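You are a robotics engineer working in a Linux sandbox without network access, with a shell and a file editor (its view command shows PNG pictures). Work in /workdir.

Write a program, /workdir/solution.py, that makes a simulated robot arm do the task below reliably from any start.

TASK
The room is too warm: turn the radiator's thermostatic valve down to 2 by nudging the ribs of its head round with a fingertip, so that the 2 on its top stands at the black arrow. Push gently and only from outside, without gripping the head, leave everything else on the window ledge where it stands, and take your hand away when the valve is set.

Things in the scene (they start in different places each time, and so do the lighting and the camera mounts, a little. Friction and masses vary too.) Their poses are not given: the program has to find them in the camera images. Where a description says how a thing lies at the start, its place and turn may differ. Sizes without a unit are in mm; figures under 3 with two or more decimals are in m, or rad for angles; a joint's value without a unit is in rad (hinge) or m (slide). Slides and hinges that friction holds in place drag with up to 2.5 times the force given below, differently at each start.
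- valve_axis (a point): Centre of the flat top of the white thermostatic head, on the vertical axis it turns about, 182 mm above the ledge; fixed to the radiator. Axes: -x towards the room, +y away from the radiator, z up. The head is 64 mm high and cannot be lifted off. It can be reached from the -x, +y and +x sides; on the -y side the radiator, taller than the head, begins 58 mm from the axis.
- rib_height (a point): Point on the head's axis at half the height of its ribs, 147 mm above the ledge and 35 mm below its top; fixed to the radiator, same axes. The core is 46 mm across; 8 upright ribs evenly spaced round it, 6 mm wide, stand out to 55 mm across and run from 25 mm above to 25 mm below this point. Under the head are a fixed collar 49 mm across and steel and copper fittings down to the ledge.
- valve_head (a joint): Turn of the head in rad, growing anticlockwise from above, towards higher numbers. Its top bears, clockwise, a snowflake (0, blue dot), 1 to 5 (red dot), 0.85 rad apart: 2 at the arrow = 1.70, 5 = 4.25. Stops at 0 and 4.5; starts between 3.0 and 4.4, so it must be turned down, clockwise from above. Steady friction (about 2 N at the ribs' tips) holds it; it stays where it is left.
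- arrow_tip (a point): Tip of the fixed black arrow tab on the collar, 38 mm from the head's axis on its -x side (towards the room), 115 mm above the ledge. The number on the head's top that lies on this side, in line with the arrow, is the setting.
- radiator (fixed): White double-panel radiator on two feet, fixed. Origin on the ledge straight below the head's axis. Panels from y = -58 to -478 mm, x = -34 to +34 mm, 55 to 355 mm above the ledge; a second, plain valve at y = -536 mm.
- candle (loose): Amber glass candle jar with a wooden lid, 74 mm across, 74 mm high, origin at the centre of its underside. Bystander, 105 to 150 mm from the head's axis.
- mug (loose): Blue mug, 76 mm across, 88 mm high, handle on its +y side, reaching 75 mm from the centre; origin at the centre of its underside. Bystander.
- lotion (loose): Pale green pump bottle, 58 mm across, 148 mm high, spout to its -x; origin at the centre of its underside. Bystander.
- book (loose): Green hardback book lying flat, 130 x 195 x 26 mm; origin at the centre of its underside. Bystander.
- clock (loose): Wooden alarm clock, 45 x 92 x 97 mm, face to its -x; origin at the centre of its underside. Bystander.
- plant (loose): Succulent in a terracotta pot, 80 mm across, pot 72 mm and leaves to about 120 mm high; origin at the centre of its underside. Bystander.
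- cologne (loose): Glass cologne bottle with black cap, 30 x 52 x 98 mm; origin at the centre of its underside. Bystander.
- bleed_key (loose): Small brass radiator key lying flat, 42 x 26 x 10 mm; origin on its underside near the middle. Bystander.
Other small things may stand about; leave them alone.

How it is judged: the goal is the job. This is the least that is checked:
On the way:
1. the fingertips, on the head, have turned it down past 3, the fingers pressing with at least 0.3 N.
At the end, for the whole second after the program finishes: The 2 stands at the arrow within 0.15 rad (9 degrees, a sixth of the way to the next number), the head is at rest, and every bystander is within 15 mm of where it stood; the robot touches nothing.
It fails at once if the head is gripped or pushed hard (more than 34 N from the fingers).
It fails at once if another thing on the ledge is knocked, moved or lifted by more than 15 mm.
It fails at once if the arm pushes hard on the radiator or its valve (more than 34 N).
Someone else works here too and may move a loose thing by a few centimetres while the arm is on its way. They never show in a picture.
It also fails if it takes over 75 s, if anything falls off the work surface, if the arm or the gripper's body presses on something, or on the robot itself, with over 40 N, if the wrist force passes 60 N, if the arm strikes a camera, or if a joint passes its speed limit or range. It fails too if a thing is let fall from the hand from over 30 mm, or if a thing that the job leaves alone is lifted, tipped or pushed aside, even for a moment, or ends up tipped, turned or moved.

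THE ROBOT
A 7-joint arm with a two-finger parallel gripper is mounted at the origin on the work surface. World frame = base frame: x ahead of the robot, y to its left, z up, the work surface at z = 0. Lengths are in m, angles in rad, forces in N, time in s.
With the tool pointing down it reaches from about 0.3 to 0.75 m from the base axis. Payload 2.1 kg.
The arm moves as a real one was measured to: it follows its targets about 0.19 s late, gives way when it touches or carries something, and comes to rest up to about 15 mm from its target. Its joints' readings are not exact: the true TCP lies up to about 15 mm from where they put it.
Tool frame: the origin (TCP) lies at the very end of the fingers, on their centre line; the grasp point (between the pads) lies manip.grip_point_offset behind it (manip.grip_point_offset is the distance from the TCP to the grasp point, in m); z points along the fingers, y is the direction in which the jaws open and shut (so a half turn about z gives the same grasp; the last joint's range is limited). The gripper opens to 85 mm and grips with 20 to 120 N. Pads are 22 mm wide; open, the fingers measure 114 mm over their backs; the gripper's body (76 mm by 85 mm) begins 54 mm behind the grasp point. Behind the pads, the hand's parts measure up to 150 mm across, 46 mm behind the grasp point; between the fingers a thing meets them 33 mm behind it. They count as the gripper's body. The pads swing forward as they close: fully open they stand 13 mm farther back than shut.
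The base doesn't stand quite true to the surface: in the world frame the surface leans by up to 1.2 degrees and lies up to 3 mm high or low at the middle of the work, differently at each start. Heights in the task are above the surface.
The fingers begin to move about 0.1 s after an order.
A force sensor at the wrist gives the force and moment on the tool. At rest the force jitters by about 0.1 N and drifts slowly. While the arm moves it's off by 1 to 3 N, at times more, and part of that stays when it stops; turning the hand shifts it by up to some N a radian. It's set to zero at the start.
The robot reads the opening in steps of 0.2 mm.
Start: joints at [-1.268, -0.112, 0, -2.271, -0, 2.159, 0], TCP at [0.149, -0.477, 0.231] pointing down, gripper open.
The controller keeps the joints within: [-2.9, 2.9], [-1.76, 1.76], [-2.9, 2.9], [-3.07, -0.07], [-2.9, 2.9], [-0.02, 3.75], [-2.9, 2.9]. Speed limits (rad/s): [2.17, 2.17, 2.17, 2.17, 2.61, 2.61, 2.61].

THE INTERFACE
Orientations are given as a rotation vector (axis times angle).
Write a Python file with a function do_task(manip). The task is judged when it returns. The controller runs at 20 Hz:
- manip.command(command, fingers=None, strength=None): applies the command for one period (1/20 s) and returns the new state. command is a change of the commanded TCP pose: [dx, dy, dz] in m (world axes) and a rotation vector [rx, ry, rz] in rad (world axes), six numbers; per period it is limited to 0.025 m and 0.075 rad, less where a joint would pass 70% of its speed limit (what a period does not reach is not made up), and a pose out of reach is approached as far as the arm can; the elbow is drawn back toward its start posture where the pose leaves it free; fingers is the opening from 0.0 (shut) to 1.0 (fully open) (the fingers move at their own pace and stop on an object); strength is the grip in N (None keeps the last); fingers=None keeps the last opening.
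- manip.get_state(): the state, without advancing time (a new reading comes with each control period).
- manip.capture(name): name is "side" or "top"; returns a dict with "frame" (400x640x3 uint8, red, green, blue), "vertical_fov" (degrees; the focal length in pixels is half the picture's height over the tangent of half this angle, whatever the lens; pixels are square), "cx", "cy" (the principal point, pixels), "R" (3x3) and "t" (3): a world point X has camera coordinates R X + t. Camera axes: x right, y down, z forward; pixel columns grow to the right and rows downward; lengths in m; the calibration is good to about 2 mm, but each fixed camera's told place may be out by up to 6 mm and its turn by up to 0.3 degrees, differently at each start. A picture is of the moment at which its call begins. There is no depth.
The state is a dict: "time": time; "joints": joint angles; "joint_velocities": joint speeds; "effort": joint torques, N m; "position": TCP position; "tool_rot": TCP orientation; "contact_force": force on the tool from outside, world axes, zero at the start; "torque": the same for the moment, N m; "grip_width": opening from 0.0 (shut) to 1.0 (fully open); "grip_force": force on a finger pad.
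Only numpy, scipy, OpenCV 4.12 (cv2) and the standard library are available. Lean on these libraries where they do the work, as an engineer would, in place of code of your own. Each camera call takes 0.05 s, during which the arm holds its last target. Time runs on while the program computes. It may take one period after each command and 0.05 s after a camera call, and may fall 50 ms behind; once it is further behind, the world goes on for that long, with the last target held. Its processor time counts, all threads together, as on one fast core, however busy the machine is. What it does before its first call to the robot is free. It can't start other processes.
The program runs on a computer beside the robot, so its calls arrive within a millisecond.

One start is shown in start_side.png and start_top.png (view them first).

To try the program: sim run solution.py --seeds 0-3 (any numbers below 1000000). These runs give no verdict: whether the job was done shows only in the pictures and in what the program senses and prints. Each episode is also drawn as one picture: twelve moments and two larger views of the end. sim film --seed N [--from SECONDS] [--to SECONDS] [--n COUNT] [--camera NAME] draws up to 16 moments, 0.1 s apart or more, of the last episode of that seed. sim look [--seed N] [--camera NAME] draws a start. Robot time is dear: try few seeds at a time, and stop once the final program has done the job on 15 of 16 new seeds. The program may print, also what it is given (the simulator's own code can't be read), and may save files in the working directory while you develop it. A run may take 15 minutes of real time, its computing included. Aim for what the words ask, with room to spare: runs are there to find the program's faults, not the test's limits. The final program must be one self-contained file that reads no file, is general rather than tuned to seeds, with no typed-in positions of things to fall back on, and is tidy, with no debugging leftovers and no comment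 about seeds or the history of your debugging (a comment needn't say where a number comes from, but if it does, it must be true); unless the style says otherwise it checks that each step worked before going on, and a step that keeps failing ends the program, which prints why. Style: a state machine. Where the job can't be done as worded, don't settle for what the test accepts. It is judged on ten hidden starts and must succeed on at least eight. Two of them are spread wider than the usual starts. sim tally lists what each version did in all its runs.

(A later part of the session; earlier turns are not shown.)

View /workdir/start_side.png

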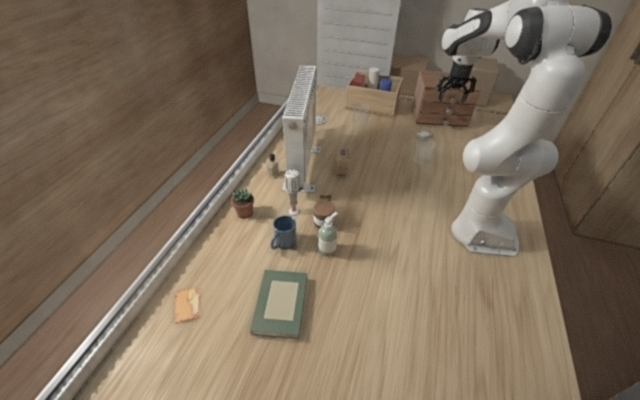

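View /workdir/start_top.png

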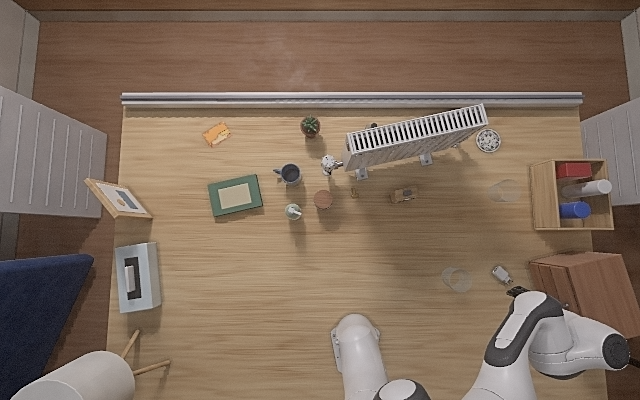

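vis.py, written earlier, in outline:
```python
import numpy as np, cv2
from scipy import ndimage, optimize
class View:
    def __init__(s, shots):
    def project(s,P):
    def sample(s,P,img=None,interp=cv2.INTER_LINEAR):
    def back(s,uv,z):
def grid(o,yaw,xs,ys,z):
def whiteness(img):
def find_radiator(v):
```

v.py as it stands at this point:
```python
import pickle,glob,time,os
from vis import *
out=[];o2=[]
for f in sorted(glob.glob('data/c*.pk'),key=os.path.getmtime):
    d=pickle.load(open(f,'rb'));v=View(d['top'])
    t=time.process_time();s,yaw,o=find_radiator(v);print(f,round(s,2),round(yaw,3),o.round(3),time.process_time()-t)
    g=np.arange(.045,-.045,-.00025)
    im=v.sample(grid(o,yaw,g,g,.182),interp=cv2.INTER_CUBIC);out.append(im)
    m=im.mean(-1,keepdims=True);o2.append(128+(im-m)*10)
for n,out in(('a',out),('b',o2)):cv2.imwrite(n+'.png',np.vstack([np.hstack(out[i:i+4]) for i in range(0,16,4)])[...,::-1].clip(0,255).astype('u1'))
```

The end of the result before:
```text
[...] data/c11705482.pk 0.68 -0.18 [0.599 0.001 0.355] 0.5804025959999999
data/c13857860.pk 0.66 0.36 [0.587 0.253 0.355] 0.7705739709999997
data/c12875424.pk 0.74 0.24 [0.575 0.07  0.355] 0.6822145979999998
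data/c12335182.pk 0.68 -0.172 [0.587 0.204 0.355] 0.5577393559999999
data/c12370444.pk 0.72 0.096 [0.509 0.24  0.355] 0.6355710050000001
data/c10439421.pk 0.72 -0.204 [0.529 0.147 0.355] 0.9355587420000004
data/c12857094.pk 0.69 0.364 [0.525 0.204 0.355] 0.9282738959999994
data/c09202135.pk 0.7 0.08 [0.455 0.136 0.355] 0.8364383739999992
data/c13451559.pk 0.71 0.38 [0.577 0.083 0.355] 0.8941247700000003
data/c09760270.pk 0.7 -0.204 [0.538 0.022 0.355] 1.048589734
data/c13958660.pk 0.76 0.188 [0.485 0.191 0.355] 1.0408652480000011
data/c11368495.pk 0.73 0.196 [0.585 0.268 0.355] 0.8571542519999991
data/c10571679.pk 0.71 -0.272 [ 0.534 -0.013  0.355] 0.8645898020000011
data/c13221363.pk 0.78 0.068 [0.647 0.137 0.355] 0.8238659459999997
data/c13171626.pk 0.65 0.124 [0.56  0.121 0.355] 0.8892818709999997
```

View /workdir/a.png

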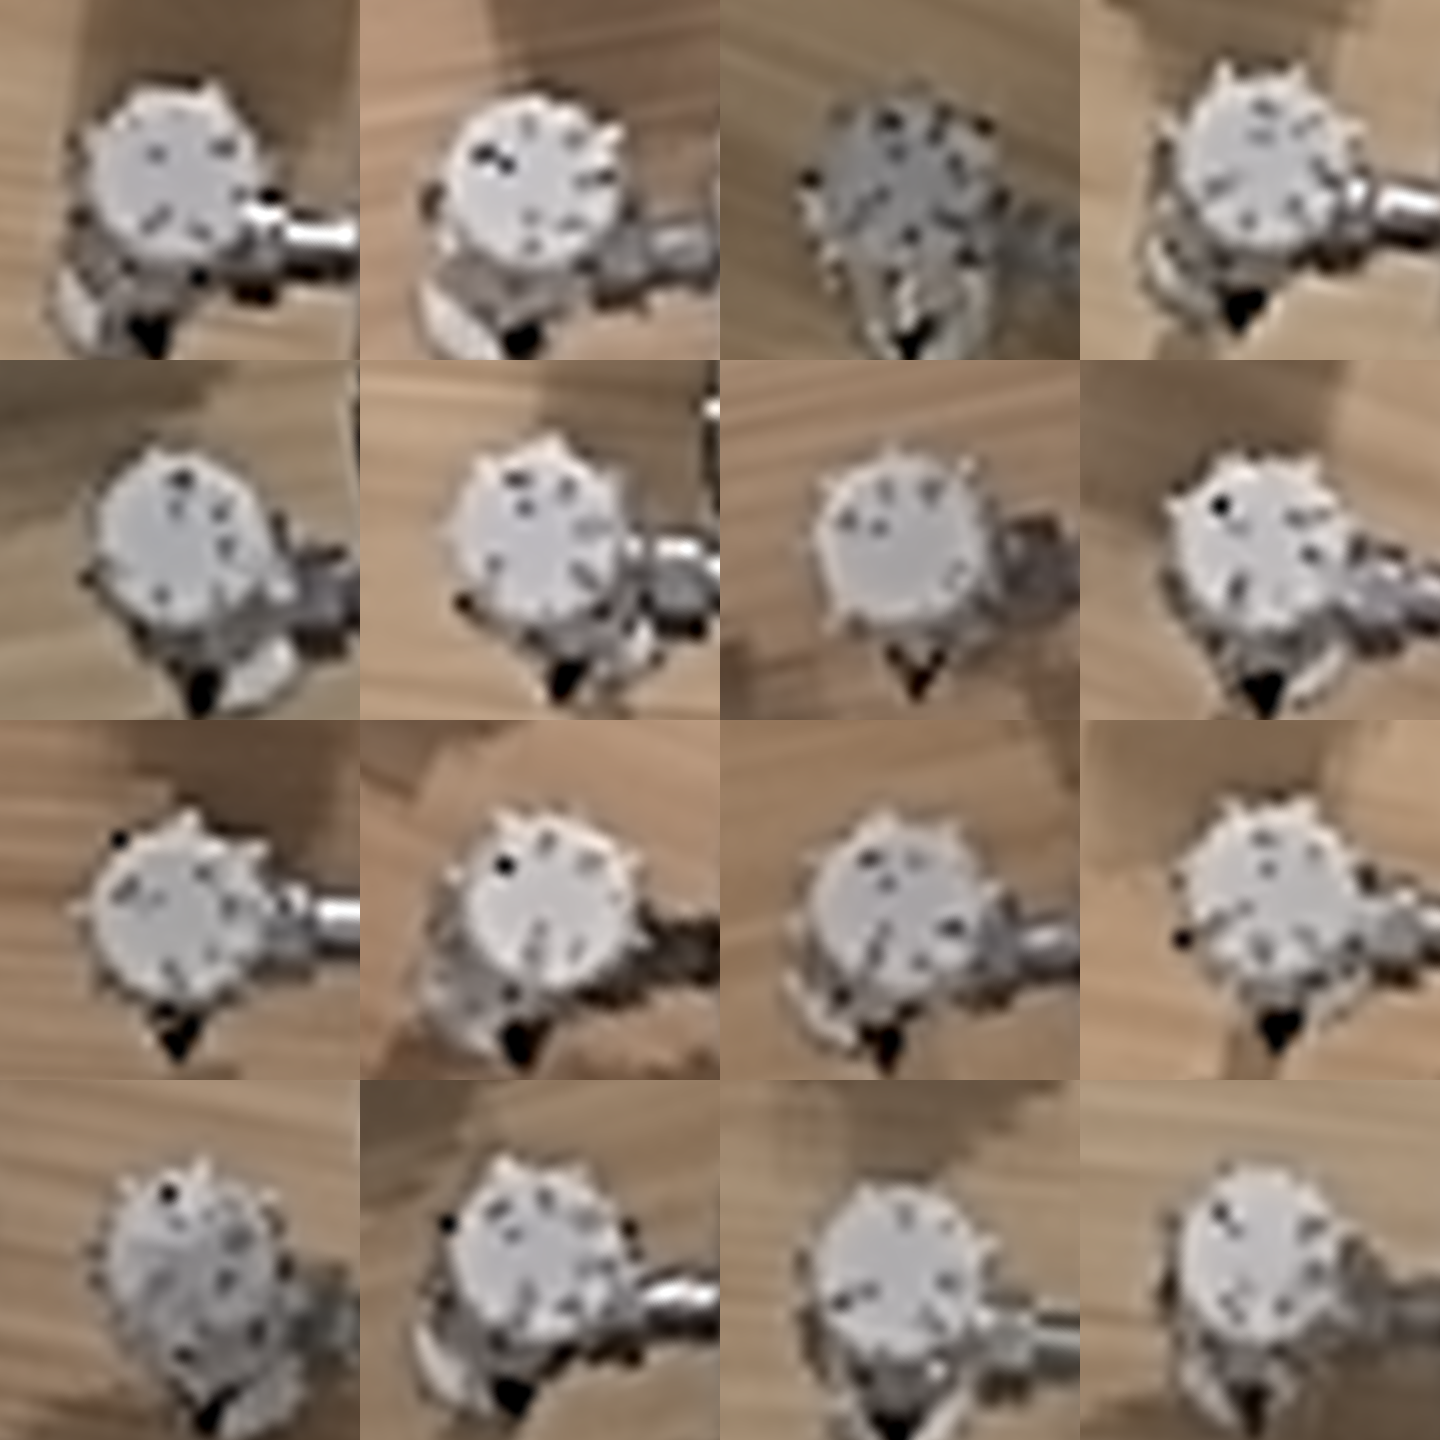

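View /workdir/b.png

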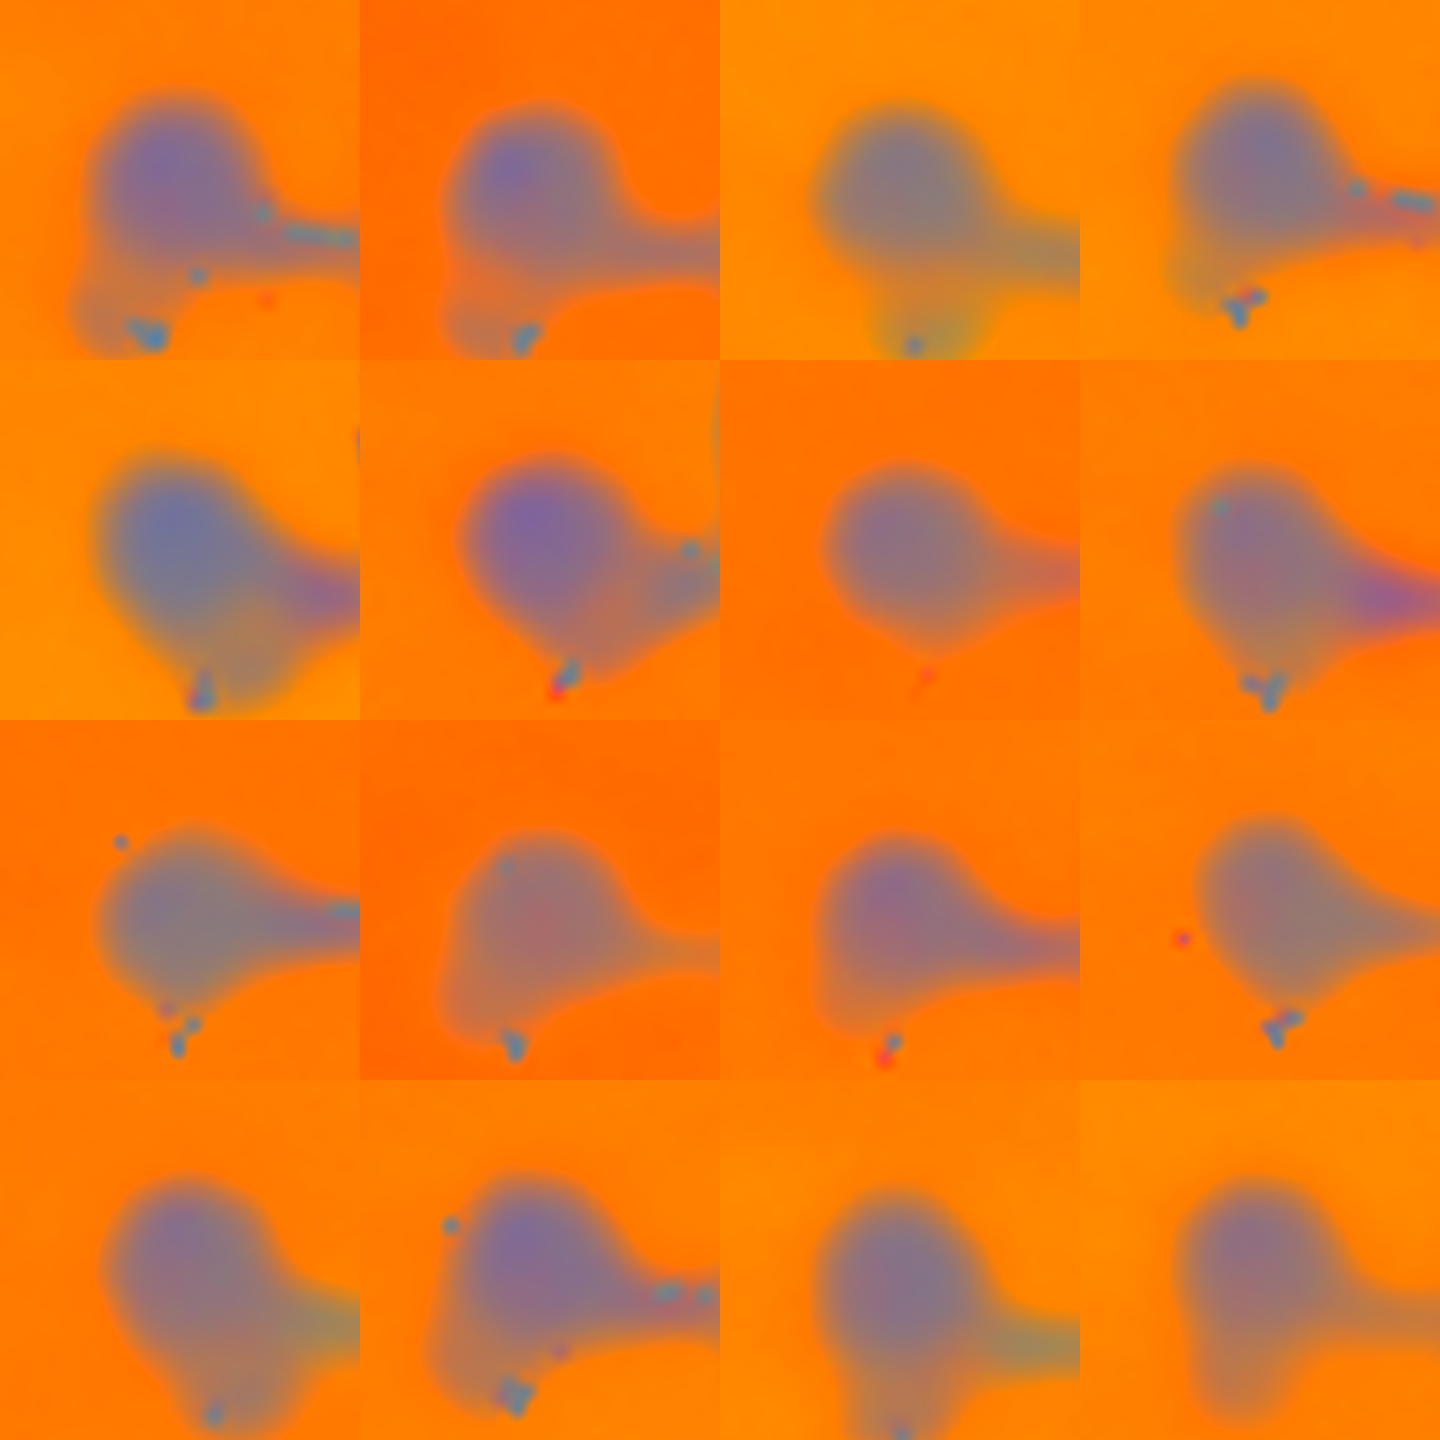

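```bash
cd /workdir; cat >> vis.py <<'E'
def polar(r,a): 
    r,a=np.broadcast_arrays(r,a)
    return np.stack([r*np.cos(a),r*np.sin(a),0*r],-1)
def find_head(v,o,span=.012):
    g=np.arange(-span,span+1e-6,.0005);C=grid(o,0,g,g,.182).reshape(-1,1,3)
    a=np.linspace(0,2*np.pi,48,endpoint=False);w=whiteness(v.image)
    e=v.sample(C+polar(.0205,a),w)-v.sample(C+polar(.0245,a),w)
    s=np.tanh(e/60).mean(1);i=s.argmax()
    return C[i,0],s[i]
MARKS=[(.015,0,1.8)]+[(.015,k,1 if k>1 else .6) for k in range(1,6)]+[(.0085,0,.7),(.0085,5,.7)]
def dial(v,c,yaw,Q,span=.0016):
    u=np.round(v.project(c)).astype(int);U,V=np.meshgrid(np.arange(-9,10)+u[0],np.arange(-9,10)+u[1])
    L=cv2.cvtColor(v.image,cv2.COLOR_RGB2GRAY)[V,U]
    P=v.back(np.stack([U,V],-1),.182)-c
    m=np.linalg.norm(P,axis=-1)<.0195;P=P[m];L=L[m]
    d=np.sqrt(np.clip(1-L/np.percentile(L,60),0,1)+.02);d=(d-d.mean())/d.std()
    g=np.linspace(-span,span,5);off=grid((0,0),0,g,g,0).reshape(-1,3)
    T=0
    for r,k,w in MARKS:
        M=polar(r,yaw+np.pi+Q-.85*k)[:,None]+off
        T=T+w*np.exp(-((M[:,:,None]-P)**2).sum(-1)/(2*(.0025 if r>.01 else .002)**2))
    T=(T-T.mean(-1,keepdims=True))/T.std(-1,keepdims=True)
    S=(T*d).mean(-1)
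    return S.max(1),off[S.argmax(1)]
E
cat > v.py <<'E'
import pickle,glob,time,os
from vis import *
out=[];o2=[]
Q=np.arange(0,2*np.pi,.03)
for f in sorted(glob.glob('data/c*.pk'),key=os.path.getmtime):
    d=pickle.load(open(f,'rb'));v=View(d['top'])
    s,yaw,o=find_radiator(v);c,e=find_head(v,o);S,off=dial(v,c,yaw,Q);i=S.argmax()
    far=abs((Q-Q[i]+np.pi)%(2*np.pi)-np.pi)>.45
    print(f,((c-o)[:2]*1e3).round(1),round(e,2),'q %.2f s %.2f second %.2f'%(Q[i],S[i],S[far].max()),off[i]*1e3)
    g=np.arange(.036,-.036,-.0002)
    im=v.sample(grid(c+off[i],yaw+Q[i],g,g,.182),interp=cv2.INTER_CUBIC);out.append(im)
cv2.imwrite('b.png',cv2.resize((np.mean(out,0)[...,::-1]-80)*2,None,fx=2,fy=2).clip(0,255).astype('u1'))
for n,out in(('a',out),):cv2.imwrite(n+'.png',np.vstack([np.hstack(out[i:i+4]) for i in range(0,16,4)])[...,::-1].clip(0,255).astype('u1'))
E
python3 v.py
```

View /workdir/a.png

View /workdir/b.png

```text
data/c10482458.pk [1.  1.5] 0.79 q 2.04 s 0.56 second 0.56 [ 0.8 -0.8  0. ]
data/c11705482.pk [0. 1.] 0.78 q 4.17 s 0.78 second 0.54 [-0.8  0.   0. ]
data/c13857860.pk [-2.5 -0.5] 0.34 q 3.42 s 0.63 second 0.52 [1.6 0.  0. ]
data/c12875424.pk [ 5.  -0.5] 0.7 q 3.12 s 0.72 second 0.58 [-1.6  0.   0. ]
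data/c12335182.pk [ 0.  -0.5] 0.72 q 3.12 s 0.68 second 0.41 [-0.8  1.6  0. ]
data/c12370444.pk [2. 0.] 0.72 q 3.45 s 0.70 second 0.56 [-1.6  0.8  0. ]
data/c10439421.pk [0. 0.] 0.67 q 4.38 s 0.59 second 0.51 [-0.8 -1.6  0. ]
data/c12857094.pk [-0.5  0. ] 0.78 q 3.84 s 0.66 second 0.56 [-1.6  0.   0. ]
data/c09202135.pk [-2.5 -0.5] 0.78 q 4.23 s 0.66 second 0.47 [-1.6  0.8  0. ]
data/c13451559.pk [ 0.5 -2.5] 0.75 q 4.02 s 0.74 second 0.65 [0.  0.8 0. ]
data/c09760270.pk [-1.5  0. ] 0.67 q 3.72 s 0.68 second 0.50 [-0.8  0.   0. ]
data/c13958660.pk [ 3.  -2.5] 0.73 q 3.21 s 0.68 second 0.46 [-1.6  0.   0. ]
data/c11368495.pk [ 1.  -2.5] 0.51 q 3.48 s 0.54 second 0.26 [1.6 1.6 0. ]
data/c10571679.pk [2. 0.] 0.75 q 3.93 s 0.77 second 0.51 [-0.8  0.   0. ]
data/c13221363.pk [-2.5  0.5] 0.67 q 3.12 s 0.62 second 0.54 [-0.8 -0.8  0. ]
data/c13171626.pk [ 1.  -0.5] 0.63 q 3.84 s 0.72 second 0.59 [0.  0.8 0. ]
```

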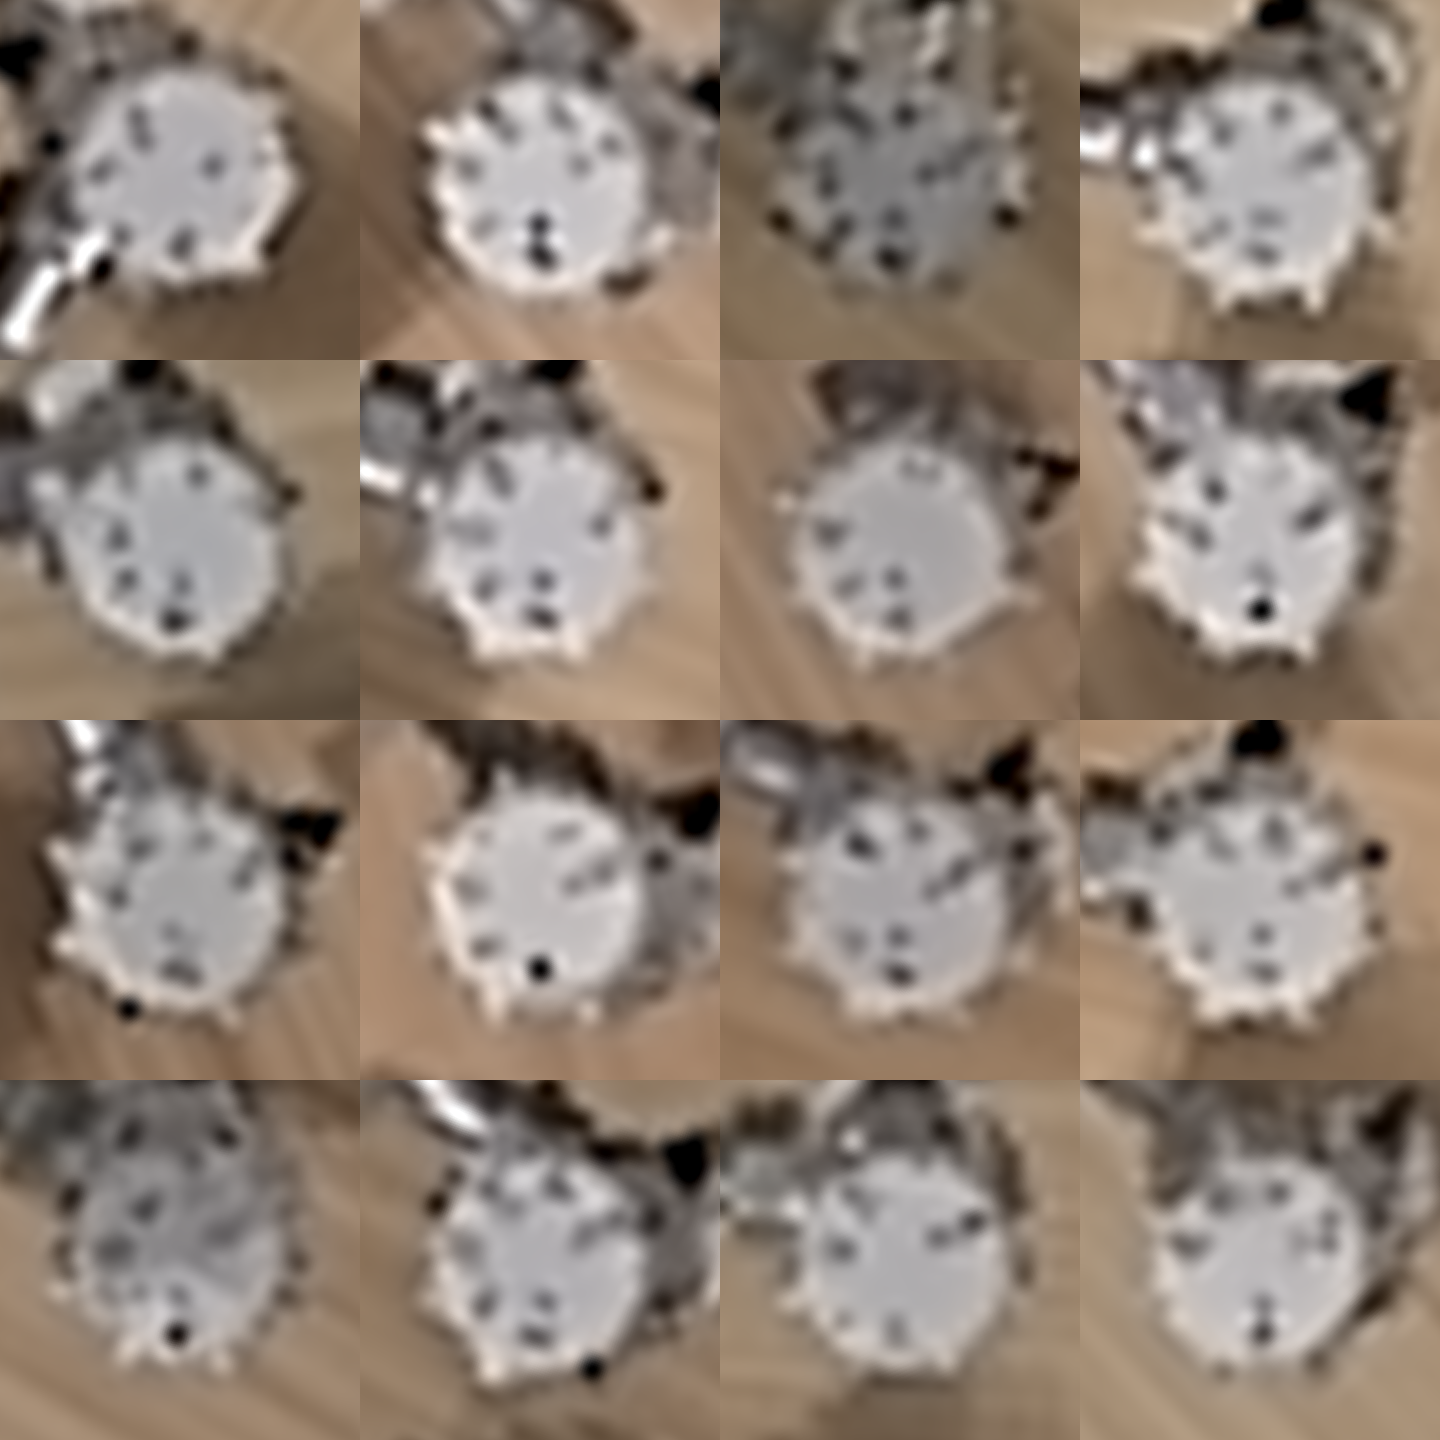

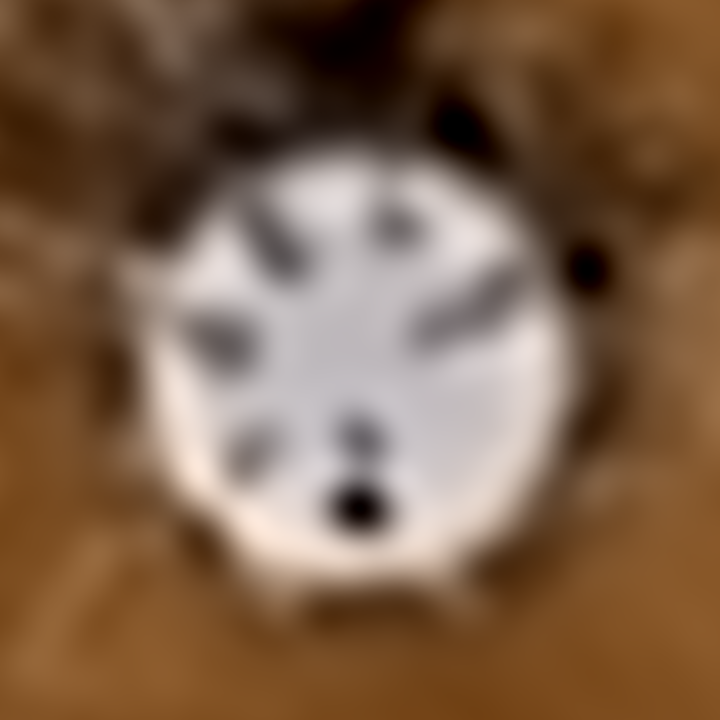

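```bash
cd /workdir; mkdir -p logs; cat > e1b.py <<'E'
import pickle
from scipy.spatial.transform import Rotation as Rot
def down(y): return Rot.from_euler('xz',[np.pi,y])
class Arm:
    def __init__(s,m):
        s.m=m;s.s=m.get_state();s.p=np.array(s.s['position']);s.R=Rot.from_rotvec(s.s['tool_rot']);s.log=[];s.tag=''
    def step(s,p,R=None):
        R=s.R if R is None else R
        s.s=s.m.command(np.r_[p-s.p,(R*s.R.inv()).as_rotvec()],fingers=0.,strength=20);s.p=np.array(p);s.R=R
        s.log.append(dict(s.s,cmd=s.p,cR=R.as_rotvec(),tag=s.tag))
    def move(s,p,R,T):
        p0=s.p;R0=s.R;w=(R*R0.inv()).as_rotvec();n=int(T*20)
        for i in range(1,n+1):
            u=.5-.5*np.cos(np.pi*i/n);s.step(p0+(p-p0)*u,Rot.from_rotvec(w*u)*R0)
    def wait(s,T):
        for i in range(int(T*20)):s.step(s.p)
    def probe(s,d,v,L,F=4):
        f0=np.mean([l['contact_force'] for l in s.log[-4:]],0)
        for i in range(int(L/v*20)):
            s.step(s.p+d*v/20)
            if np.linalg.norm(s.s['contact_force']-f0)>F:break
        return np.array(s.s['position'])
def do_task(m):
    v=View([m.capture('top') for i in range(3)]);_,yaw,o=find_radiator(v);c,_=find_head(v,o)
    a=Arm(m);ex=polar(1.,yaw);ey=polar(1.,yaw+np.pi/2);ez=np.array([0,0,1.])
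    try:
        a.tag='up';a.move(a.p+[0.05,.1,.22],a.R,1.3)
        R=down(yaw-np.pi/2)
        a.tag='over';a.move(np.array([.42,-.1,.45]),R,1.5);a.move(c+.09*ey+.25*ez,R,1.5)
        a.tag='down';a.move(c+.07*ey-.02*ez,R,1.8);a.tag='w';a.wait(1.5)
        a.tag='py';p=a.probe(-ey,.015,.07);a.tag='w';a.wait(1)
        a.tag='b';a.move(a.p+.015*ey,R,.5);a.move(a.p+.05*ez,R,.8);a.move(a.p-.035*ey,R,.8);a.tag='w';a.wait(.7)
        a.tag='pz';p2=a.probe(-ez,.015,.06);a.tag='w';a.wait(1)
        a.tag='b';a.move(a.p+.02*ez,R,.5);a.move(a.p-.06*ex-.01*ey,R,.8);a.move(a.p-.023*ez,R,.6);a.tag='w';a.wait(.7)
        a.tag='px';p2=a.probe(ex,.015,.06);a.tag='w';a.wait(1)
        sh=[m.capture(n) for n in('top','side')]
        cv2.imwrite('a.png',cv2.resize(np.hstack([x['frame'][50:300,200:450,::-1] for x in sh]),None,fx=3,fy=3,interpolation=cv2.INTER_CUBIC))
    finally:
        pickle.dump(dict(log=a.log,c=c,yaw=yaw),open('logs/e1.pk','wb'))
E
cat vis.py e1b.py > e1.py; sim run e1.py --seeds 0
cat > pl.py <<'E'
import pickle,sys,numpy as np
from scipy.spatial.transform import Rotation as Rot
np.set_printoptions(suppress=True,linewidth=200,formatter={'float':lambda x:'%6.1f'%x})
d=pickle.load(open(sys.argv[1],'rb'));R=Rot.from_euler('z',-d['yaw'])
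for l in d['log'][::int(sys.argv[4])]:
    if float(sys.argv[2])<=l['time']<=float(sys.argv[3]):
        print('%5.2f %-5s'%(l['time'],l['tag'][:5]),R.apply(l['position']-d['c'])*1e3,R.apply(l['cmd']-l['position'])*1e3,R.apply(l['contact_force']),R.apply(l['torque'])*10,np.degrees((Rot.from_rotvec(l['tool_rot'])*Rot.from_rotvec(l['cR']).inv()).as_rotvec()))
E
python3 pl.py logs/e1.pk 6 99 3; ls pics
```

View /workdir/a.png

```text
seed 0: ran (25.5 s, 0.35 s of it while the program computed)
  peaks (forces smoothed over 0.04 s; joint_speed as a share of its limit): {'wrist_N': 4.93, 'joint_speed': 0.46}
seed 0 drawn, picture: /workdir/pics/film_17_0.png
1 run
 6.10 down  [   1.9   74.9   64.9] [  -1.9   -1.3  -36.7] [   0.4    0.7    0.4] [   0.3   -1.0    0.0] [  -0.5    0.9   -0.6]
 6.25 down  [   0.1   72.5   33.9] [  -0.1   -0.7  -29.5] [  -0.7   -0.5   -0.2] [   0.3   -1.2    0.0] [  -0.3    1.0   -0.7]
 6.40 down  [  -1.2   70.7    8.2] [   1.2   -0.1  -20.1] [  -0.2   -0.1   -1.1] [   0.2   -1.2    0.0] [  -0.1    1.0   -0.8]
 6.55 down  [  -2.0   69.4  -10.1] [   2.0    0.7   -9.4] [  -0.7   -0.9   -0.9] [   0.2   -1.2   -0.0] [  -0.0    1.1   -0.8]
 6.70 w     [  -2.3   68.4  -20.0] [   2.3    1.6    0.0] [   0.9    0.3   -0.5] [   0.4   -1.3    0.0] [  -0.1    1.1   -0.8]
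 6.85 w     [  -1.9   67.9  -22.0] [   1.9    2.1    2.0] [   0.2    0.1    0.2] [   0.4   -1.3    0.1] [  -0.3    1.1   -0.7]
 7.00 w     [  -1.4   67.7  -22.3] [   1.4    2.3    2.3] [  -0.2    0.3   -0.0] [   0.5   -1.0    0.0] [  -0.5    1.0   -0.7]
 7.15 w     [  -1.2   67.2  -22.7] [   1.2    2.8    2.7] [  -0.1    0.3    0.2] [   0.5   -1.1   -0.0] [  -0.7    1.0   -0.6]
 7.30 w     [  -0.9   66.5  -23.1] [   0.9    3.5    3.1] [   0.2    0.1   -0.3] [   0.5   -1.3    0.0] [  -0.9    0.9   -0.5]
 7.45 w     [  -0.7   66.1  -23.4] [   0.7    3.9    3.4] [   0.3    0.0   -0.2] [   0.6   -1.2   -0.0] [  -1.0    0.9   -0.5]
 7.60 w     [  -0.6   66.0  -23.7] [   0.6    4.0    3.7] [   0.4    0.1   -0.2] [   0.6   -1.2   -0.0] [  -1.1    0.9   -0.4]
 7.75 w     [  -0.6   66.0  -23.9] [   0.6    4.0    3.9] [   0.3    0.3   -0.3] [   0.7   -1.2    0.0] [  -1.1    0.9   -0.4]
 7.90 w     [  -0.6   66.0  -24.2] [   0.6    4.0    4.2] [   0.4    0.4   -0.2] [   0.7   -1.3    0.0] [  -1.1    1.0   -0.4]
 8.05 w     [  -0.6   66.0  -24.4] [   0.6    4.0    4.4] [   0.5    0.4   -0.3] [   0.8   -1.2   -0.0] [  -1.1    1.0   -0.4]
 8.20 py    [  -0.5   65.9  -24.6] [   0.5    2.6    4.6] [   0.4    0.3   -0.1] [   0.8   -1.2    0.1] [  -1.1    1.0   -0.4]
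 8.35 py    [  -0.3   65.2  -24.7] [   0.3    1.1    4.7] [   0.1   -0.2    0.3] [   0.7   -1.2    0.0] [  -1.1    1.0   -0.4]
 8.50 py    [   0.3   63.1  -24.9] [  -0.3    0.9    4.9] [   0.3    0.3   -0.0] [   0.9   -1.2   -0.0] [  -1.1    1.0   -0.4]
 8.65 py    [   0.9   60.7  -25.1] [  -0.9    1.0    5.1] [   0.2   -0.6   -0.4] [   0.7   -1.2    0.0] [  -1.1    1.0   -0.4]
 8.80 py    [   1.5   58.5  -25.2] [  -1.5    1.0    5.2] [   0.3    0.2   -0.3] [   0.7   -1.1   -0.0] [  -1.1    1.0   -0.4]
 8.95 py    [   2.1   56.5  -25.3] [  -2.1    0.7    5.3] [  -0.5   -0.3   -0.2] [   0.6   -1.2    0.0] [  -1.1    1.0   -0.4]
 9.10 py    [   2.6   54.5  -25.4] [  -2.6    0.5    5.4] [  -0.3   -0.2   -0.1] [   0.6   -1.1   -0.0] [  -1.1    1.1   -0.4]
 9.25 py    [   3.2   52.4  -25.5] [  -3.2    0.4    5.5] [   0.0   -0.0    0.2] [   0.6   -1.1    0.0] [  -1.1    1.1   -0.4]
 9.40 py    [   3.7   50.3  -25.6] [  -3.7    0.2    5.6] [  -0.0    0.1    0.1] [   0.7   -1.2   -0.1] [  -1.1    1.1   -0.4]
 9.55 py    [   4.1   48.1  -25.7] [  -4.1    0.1    5.7] [   0.3    0.0   -0.4] [   0.7   -1.2    0.0] [  -1.1    1.1   -0.4]
 9.70 py    [   4.3   45.9  -25.8] [  -4.3    0.1    5.8] [   0.2   -0.2   -0.1] [   0.4   -1.2   -0.0] [  -1.1    1.1   -0.4]
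 9.85 py    [   4.3   43.6  -25.8] [  -4.3    0.1    5.8] [   0.3    0.0    0.3] [   0.6   -1.3   -0.1] [  -1.1    1.1   -0.4]
10.00 py    [   4.3   41.4  -25.7] [  -4.3    0.1    5.7] [   0.0   -0.0   -0.1] [   0.5   -1.1   -0.1] [  -1.1    1.1   -0.4]
10.15 py    [   4.3   39.1  -25.7] [  -4.3    0.2    5.7] [   0.3    0.6   -0.2] [   0.7   -1.3    0.1] [  -1.1    1.1   -0.4]
10.30 py    [   4.3   36.8  -25.7] [  -4.3    0.2    5.7] [   0.4   -0.2    0.1] [   0.6   -1.2    0.1] [  -1.1    1.1   -0.4]
10.45 py    [   4.2   34.5  -25.7] [  -4.2    0.2    5.7] [   0.0    0.5   -0.3] [   0.7   -1.1   -0.0] [  -1.1    1.1   -0.4]
10.60 py    [   4.2   32.3  -25.7] [  -4.2    0.2    5.7] [   0.4    0.1    0.1] [   0.7   -1.1   -0.0] [  -1.1    1.1   -0.4]
10.75 py    [   4.2   30.1  -25.7] [  -4.2    0.2    5.7] [   0.0   -0.1    0.3] [   0.8   -1.2   -0.1] [  -1.1    1.1   -0.4]
10.90 py    [   4.2   29.3  -25.7] [  -4.2   -1.3    5.7] [   0.3    1.4    0.0] [   4.1   -1.3   -0.1] [  -1.0    1.1   -0.4]
11.05 py    [   4.2   29.2  -25.7] [  -4.2   -3.5    5.7] [   0.3    2.2   -0.2] [   5.9   -1.3   -0.3] [  -0.9    1.0   -0.4]
11.20 py    [   4.2   29.1  -25.6] [  -4.2   -5.6    5.6] [   0.0    3.0   -0.3] [   8.1   -1.3   -0.2] [  -0.7    1.0   -0.4]
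11.35 py    [   4.1   29.1  -25.6] [  -4.1   -7.8    5.6] [  -0.1    3.7   -0.5] [  10.3   -1.2   -0.2] [  -0.6    0.9   -0.3]
11.50 py    [   4.1   29.0  -25.6] [  -4.1  -10.0    5.6] [  -0.0    4.6   -0.8] [  12.4   -1.3   -0.4] [  -0.5    0.9   -0.3]
11.65 w     [   4.1   29.0  -25.6] [  -4.1  -10.0    5.6] [   0.1    5.2   -0.4] [  13.8   -1.5   -0.5] [  -0.3    0.8   -0.3]
11.80 w     [   4.1   29.0  -25.6] [  -4.1  -10.0    5.6] [   0.3    5.1   -0.5] [  13.6   -1.5   -0.4] [  -0.3    0.8   -0.3]
11.95 w     [   4.1   29.0  -25.6] [  -4.1  -10.0    5.6] [   0.3    5.0   -0.7] [  13.6   -1.6   -0.5] [  -0.3    0.8   -0.3]
12.10 w     [   4.1   29.0  -25.6] [  -4.1  -10.0    5.6] [   0.2    5.0   -0.6] [  13.6   -1.7   -0.4] [  -0.3    0.8   -0.3]
12.25 w     [   4.1   29.0  -25.6] [  -4.1  -10.0    5.6] [   0.3    5.1   -0.6] [  13.6   -1.6   -0.5] [  -0.3    0.8   -0.3]
12.40 w     [   4.1   29.0  -25.5] [  -4.1  -10.0    5.5] [   0.2    5.1   -0.5] [  13.6   -1.5   -0.4] [  -0.3    0.8   -0.3]
12.55 b     [   4.1   29.0  -25.6] [  -4.1   -9.7    5.6] [   0.3    5.1   -0.5] [  13.5   -1.6   -0.5] [  -0.3    0.8   -0.3]
12.70 b     [   4.1   29.1  -25.6] [  -4.1   -4.9    5.6] [   0.5    4.2   -0.6] [  11.3   -2.1   -0.4] [  -0.3    0.8   -0.3]
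12.85 b     [   4.0   29.4  -25.6] [  -4.0    1.5    5.6] [   0.9    1.7   -0.5] [   4.4   -3.3   -0.1] [  -0.3    0.8   -0.2]
13.00 b     [   3.9   30.0  -25.6] [  -3.9    4.0    5.6] [   0.4   -0.3   -0.0] [   0.2   -1.2    0.0] [  -0.4    0.8   -0.2]
13.15 b     [   3.4   32.0  -25.6] [  -3.4    2.0    9.8] [   0.6    0.0   -0.1] [   0.5   -1.1    0.0] [  -0.4    0.8    0.0]
13.30 b     [   3.6   33.1  -24.2] [  -3.6    0.9   19.6] [   0.4   -0.2   -1.0] [   0.3   -0.9   -0.1] [  -0.4    0.7    0.1]
13.45 b     [   5.0   33.1  -17.5] [  -5.0    0.9   27.4] [  -0.1    0.8    0.2] [   0.6   -1.1    0.0] [  -0.4    0.2    0.1]
13.60 b     [   4.1   32.3   -5.0] [  -4.1    1.7   27.6] [   0.0    0.1   -1.1] [   0.3   -0.8   -0.0] [  -0.4   -0.1    0.1]
13.75 b     [   3.4   31.9   10.2] [  -3.4    2.1   19.3] [   0.1    0.3    0.3] [   0.4   -0.9    0.1] [  -0.5   -0.2    0.1]
13.90 b     [   3.0   31.8   20.8] [  -3.0    0.8    9.2] [  -0.5   -0.1    0.7] [   0.6   -0.6   -0.0] [  -0.5   -0.4    0.1]
14.05 b     [   2.8   31.0   23.5] [  -2.8   -4.8    6.5] [  -0.4    0.7    0.1] [   0.7   -0.5    0.1] [  -0.6   -0.4   -0.0]
14.20 b     [   3.4   26.8   23.4] [  -3.4  -10.3    6.6] [  -0.1    0.5    0.0] [   0.7   -0.5   -0.0] [  -0.7   -0.3   -0.3]
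14.35 b     [   5.0   18.9   23.3] [  -5.0  -12.1    6.7] [   0.3    0.4   -0.2] [   0.7   -0.7    0.0] [  -0.8   -0.3   -0.5]
14.50 b     [   6.8    9.4   23.3] [  -6.8   -9.1    6.7] [   0.2    0.6    0.5] [   0.4   -0.7    0.0] [  -1.0   -0.2   -0.5]
14.65 w     [   8.2    1.4   23.3] [  -8.2   -2.4    6.7] [   0.1   -0.5   -0.2] [   0.2   -0.9    0.1] [  -1.0   -0.2   -0.5]
14.80 w     [   8.7   -1.7   23.3] [  -8.7    0.7    6.7] [   0.2   -0.2   -0.2] [   0.3   -0.8   -0.0] [  -1.1   -0.2   -0.5]
14.95 w     [   8.7   -1.7   23.3] [  -8.7    0.7    6.7] [   0.1    0.4   -0.3] [   0.8   -0.6   -0.0] [  -1.1   -0.2   -0.5]
15.10 w     [   8.7   -1.7   23.3] [  -8.7    0.7    6.7] [   0.2    0.3   -0.0] [   0.6   -0.7    0.0] [  -1.1   -0.2   -0.5]
15.25 w     [   8.7   -1.7   23.3] [  -8.7    0.7    6.7] [   0.1    0.0    0.0] [   0.4   -0.8   -0.0] [  -1.1   -0.2   -0.5]
15.40 pz    [   8.7   -1.7   23.3] [  -8.7    0.7    5.2] [   0.1    0.1   -0.1] [   0.6   -0.7    0.0] [  -1.1   -0.2   -0.5]
15.55 pz    [   8.4   -1.7   23.0] [  -8.4    0.7    3.3] [   0.1   -0.3   -0.3] [   0.6   -0.8    0.0] [  -1.1   -0.1   -0.5]
15.70 pz    [   7.3   -2.0   21.7] [  -7.3    1.0    2.3] [   0.5    0.2    0.1] [   0.5   -1.0    0.0] [  -1.1    0.0   -0.5]
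15.85 pz    [   5.8   -2.2   20.2] [  -5.8    1.2    1.6] [   0.1    0.1   -0.1] [   0.5   -0.8    0.0] [  -1.1    0.2   -0.5]
16.00 pz    [   4.4   -2.5   18.6] [  -4.4    1.5    0.9] [   0.1    0.3    0.2] [   0.6   -0.8    0.0] [  -1.1    0.4   -0.5]
16.15 pz    [   3.1   -2.7   17.2] [  -3.1    1.7    0.1] [   0.2    0.1   -0.3] [   0.7   -1.0    0.0] [  -1.1    0.6   -0.5]
16.30 pz    [   1.7   -3.0   15.7] [  -1.7    2.0   -0.7] [   0.3   -0.2   -0.1] [   0.6   -1.0   -0.0] [  -1.1    0.8   -0.5]
16.45 pz    [   0.4   -3.3   14.3] [  -0.4    2.3   -1.5] [  -0.0   -0.2   -0.1] [   0.6   -1.1   -0.1] [  -1.1    1.0   -0.5]
16.60 pz    [  -0.4   -3.4   12.8] [   0.4    2.4   -2.3] [   0.2    0.1   -0.0] [   0.6   -1.2    0.0] [  -1.1    1.0   -0.5]
16.75 pz    [  -1.0   -3.5   11.2] [   1.0    2.5   -2.9] [  -0.1    0.3   -0.1] [   0.7   -1.0    0.0] [  -1.1    1.0   -0.5]
16.90 pz    [  -1.5   -3.6    9.5] [   1.5    2.6   -3.5] [   0.7    0.1    0.0] [   0.5   -1.2   -0.0] [  -1.1    1.0   -0.5]
17.05 pz    [  -1.8   -3.6    7.5] [   1.8    2.6   -3.7] [   0.5   -0.2    0.4] [   0.5   -1.2    0.1] [  -1.1    1.0   -0.5]
17.20 pz    [  -1.9   -3.6    5.2] [   1.9    2.6   -3.7] [  -0.2   -0.2    2.8] [   1.0   -0.1   -0.0] [  -1.1    1.0   -0.5]
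17.35 w     [  -1.7   -3.6    5.2] [   1.7    2.6   -4.4] [  -1.8   -0.5    3.5] [  -0.6    4.6    0.1] [  -1.1    0.9   -0.5]
17.50 w     [  -1.7   -3.6    5.2] [   1.7    2.6   -4.4] [  -1.9   -0.7    3.5] [  -0.6    4.6    0.0] [  -1.1    0.9   -0.5]
17.65 w     [  -1.7   -3.6    5.2] [   1.7    2.6   -4.4] [  -1.9   -0.8    3.4] [  -0.5    4.6    0.0] [  -1.1    0.9   -0.5]
17.80 w     [  -1.7   -3.6    5.2] [   1.7    2.6   -4.4] [  -2.0   -0.5    3.6] [  -0.4    4.7    0.0] [  -1.1    0.9   -0.5]
17.95 w     [  -1.7   -3.6    5.2] [   1.7    2.6   -4.4] [  -2.0   -0.5    3.6] [  -0.4    4.6   -0.0] [  -1.1    0.9   -0.5]
18.10 w     [  -1.7   -3.6    5.2] [   1.7    2.6   -4.4] [  -1.8   -0.6    3.6] [  -0.3    4.5    0.1] [  -1.1    0.9   -0.5]
18.25 w     [  -1.7   -3.6    5.2] [   1.7    2.6   -4.4] [  -2.0   -0.7    3.7] [  -0.4    4.6    0.1] [  -1.1    0.9   -0.5]
18.40 b     [  -1.7   -3.6    5.1] [   1.7    2.6   -0.3] [  -1.8   -0.6    3.6] [  -0.4    4.6    0.1] [  -1.1    0.9   -0.5]
18.55 b     [  -1.7   -3.6    5.2] [   1.7    2.6    8.6] [  -1.7   -0.5    2.0] [  -0.3    3.8    0.0] [  -1.1    0.9   -0.5]
18.70 b     [  -1.5   -3.5    5.9] [   1.5    2.5   14.4] [   0.2   -0.2   -0.7] [   0.5   -0.8    0.1] [  -1.0    0.9   -0.5]
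18.85 b     [   0.1   -3.2    9.4] [  -2.4    1.8   11.4] [   0.1    0.3   -0.3] [   0.5   -1.1   -0.0] [  -1.0    0.5   -0.5]
19.00 b     [   0.9   -3.1   12.6] [ -14.3   -0.2    8.1] [   0.1   -0.6   -0.3] [   0.5   -0.8    0.0] [  -1.0    0.2   -0.5]
19.15 b     [  -1.9   -3.6   13.9] [ -28.1   -2.4    6.9] [   0.8   -0.4    0.2] [   0.7   -1.8    0.0] [  -1.0    0.2   -0.5]
19.30 b     [ -14.7   -5.9   13.2] [ -32.0   -2.8    7.6] [  -0.4   -0.1   -0.2] [   0.6   -1.3   -0.0] [  -1.0    0.8   -0.5]
19.45 b     [ -32.0   -9.1   13.7] [ -25.7   -1.5    7.1] [  -0.5    0.6   -0.0] [   0.6   -1.1    0.0] [  -1.0    1.4   -0.5]
19.60 b     [ -46.4  -11.8   15.2] [ -13.6    0.8    5.1] [   0.1    0.5   -0.6] [   0.5   -0.7    0.0] [  -1.0    1.5   -0.5]
19.75 b     [ -54.2  -13.2   16.4] [  -5.8    2.2   -1.4] [  -0.5   -0.2    0.3] [   0.5   -0.8   -0.1] [  -1.0    1.4   -0.5]
19.90 b     [ -56.5  -13.5   13.7] [  -3.5    2.5   -7.4] [  -0.2   -0.3    0.1] [   0.6   -1.5    0.0] [  -1.0    1.2   -0.5]
20.05 b     [ -58.8  -13.9    7.6] [  -1.2    2.9   -8.3] [   0.0   -0.2   -0.4] [   0.7   -1.1    0.0] [  -0.9    1.1   -0.5]
20.20 w     [ -60.9  -14.2    1.5] [   0.9    3.2   -3.7] [   0.1   -0.2   -0.0] [   0.6   -1.1    0.0] [  -0.9    1.0   -0.4]
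20.35 w     [ -61.7  -14.3   -2.0] [   1.7    3.3   -0.3] [   0.1   -0.2   -0.3] [   0.6   -1.0   -0.1] [  -0.9    1.1   -0.4]
20.50 w     [ -61.6  -14.3   -2.3] [   1.6    3.3    0.1] [   0.5   -0.2   -0.1] [   0.5   -1.3    0.0] [  -0.9    1.0   -0.4]
20.65 w     [ -61.6  -14.2   -2.3] [   1.6    3.2    0.0] [   0.5   -0.1   -0.1] [   0.6   -1.3    0.0] [  -0.9    1.0   -0.4]
20.80 w     [ -61.5  -14.2   -2.3] [   1.5    3.2    0.0] [   0.5   -0.2   -0.1] [   0.5   -1.2   -0.0] [  -0.9    1.0   -0.4]
20.95 px    [ -61.5  -14.2   -2.3] [   3.0    3.2    0.0] [   0.4   -0.1   -0.0] [   0.5   -1.2   -0.0] [  -0.9    1.0   -0.4]
21.10 px    [ -61.4  -14.2   -2.2] [   5.1    3.2   -0.0] [   0.4   -0.1    0.0] [   0.6   -1.3   -0.1] [  -0.9    1.0   -0.4]
21.25 px    [ -61.1  -14.1   -2.3] [   7.1    3.1    0.1] [   0.5   -0.1    0.2] [   0.5   -1.2    0.0] [  -0.9    0.9   -0.4]
21.40 px    [ -60.7  -14.1   -2.8] [   9.0    3.1    0.6] [   0.2    0.3    0.2] [   0.5   -1.1   -0.0] [  -0.9    0.9   -0.4]
21.55 px    [ -60.3  -14.0   -3.5] [  10.8    3.0    1.3] [  -0.3    0.4   -0.1] [   0.6   -1.0   -0.0] [  -0.9    0.9   -0.4]
21.70 px    [ -58.8  -13.8   -3.7] [  11.6    2.8    1.4] [  -0.1   -0.0   -0.3] [   0.6   -1.0   -0.1] [  -0.9    0.8   -0.4]
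21.85 px    [ -56.4  -13.7   -3.5] [  11.4    2.7    1.3] [   0.6    0.3    0.5] [   0.7   -1.0    0.0] [  -0.9    0.7   -0.5]
22.00 px    [ -53.9  -13.7   -3.6] [  11.2    2.7    1.3] [  -0.3    0.3    0.3] [   0.5   -0.9   -0.0] [  -0.9    0.7   -0.5]
22.15 px    [ -51.4  -13.6   -3.7] [  10.9    2.6    1.5] [  -0.0    0.2   -0.4] [   0.5   -0.9    0.1] [  -0.9    0.6   -0.5]
22.30 px    [ -48.8  -13.5   -3.8] [  10.6    2.5    1.6] [   0.1    0.5   -0.1] [   0.6   -0.9   -0.0] [  -0.9    0.5   -0.5]
22.45 px    [ -46.3  -13.5   -3.9] [  10.3    2.5    1.7] [   0.1    0.4   -0.0] [   0.6   -1.0    0.1] [  -0.9    0.4   -0.5]
22.60 px    [ -43.7  -13.4   -4.0] [  10.0    2.4    1.8] [  -0.4    0.0    0.1] [   0.5   -0.9   -0.1] [  -0.9    0.4   -0.5]
22.75 px    [ -41.2  -13.3   -4.1] [   9.7    2.3    1.8] [   0.1    0.2   -0.1] [   0.6   -0.9    0.0] [  -0.9    0.3   -0.5]
22.90 px    [ -38.6  -13.3   -4.2] [   9.4    2.3    1.9] [  -0.0    0.5    0.1] [   0.6   -0.8   -0.0] [  -0.9    0.2   -0.5]
23.05 px    [ -36.2  -13.2   -4.3] [   9.2    2.2    2.1] [  -2.5   -0.6    1.3] [   0.0    5.8    0.1] [  -0.9    0.1   -0.5]
23.20 w     [ -36.1  -13.2   -4.3] [   9.9    2.2    2.1] [  -3.2   -0.3    1.1] [   0.1    7.5    0.1] [  -0.9    0.2   -0.4]
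23.35 w     [ -36.1  -13.2   -4.4] [   9.9    2.2    2.1] [  -3.0   -0.2    1.3] [  -0.0    7.7    0.2] [  -0.9    0.2   -0.4]
23.50 w     [ -36.1  -13.2   -4.4] [   9.9    2.2    2.1] [  -3.1   -0.2    1.4] [  -0.0    7.8    0.1] [  -0.9    0.2   -0.4]
23.65 w     [ -36.1  -13.2   -4.4] [   9.9    2.2    2.1] [  -3.2   -0.5    1.4] [  -0.1    7.8    0.1] [  -0.9    0.2   -0.4]
23.80 w     [ -36.1  -13.2   -4.4] [   9.9    2.2    2.1] [  -3.2   -0.3    1.5] [  -0.1    7.9    0.1] [  -0.9    0.2   -0.4]
23.95 w     [ -36.1  -13.2   -4.4] [   9.9    2.2    2.1] [  -3.1   -0.3    1.4] [  -0.0    7.8    0.1] [  -0.9    0.2   -0.4]
24.10 w     [ -36.1  -13.2   -4.4] [   9.9    2.2    2.1] [  -3.2   -0.4    1.4] [  -0.1    7.8    0.1] [  -0.9    0.2   -0.4]
film_17_0.png
look_1.png
```

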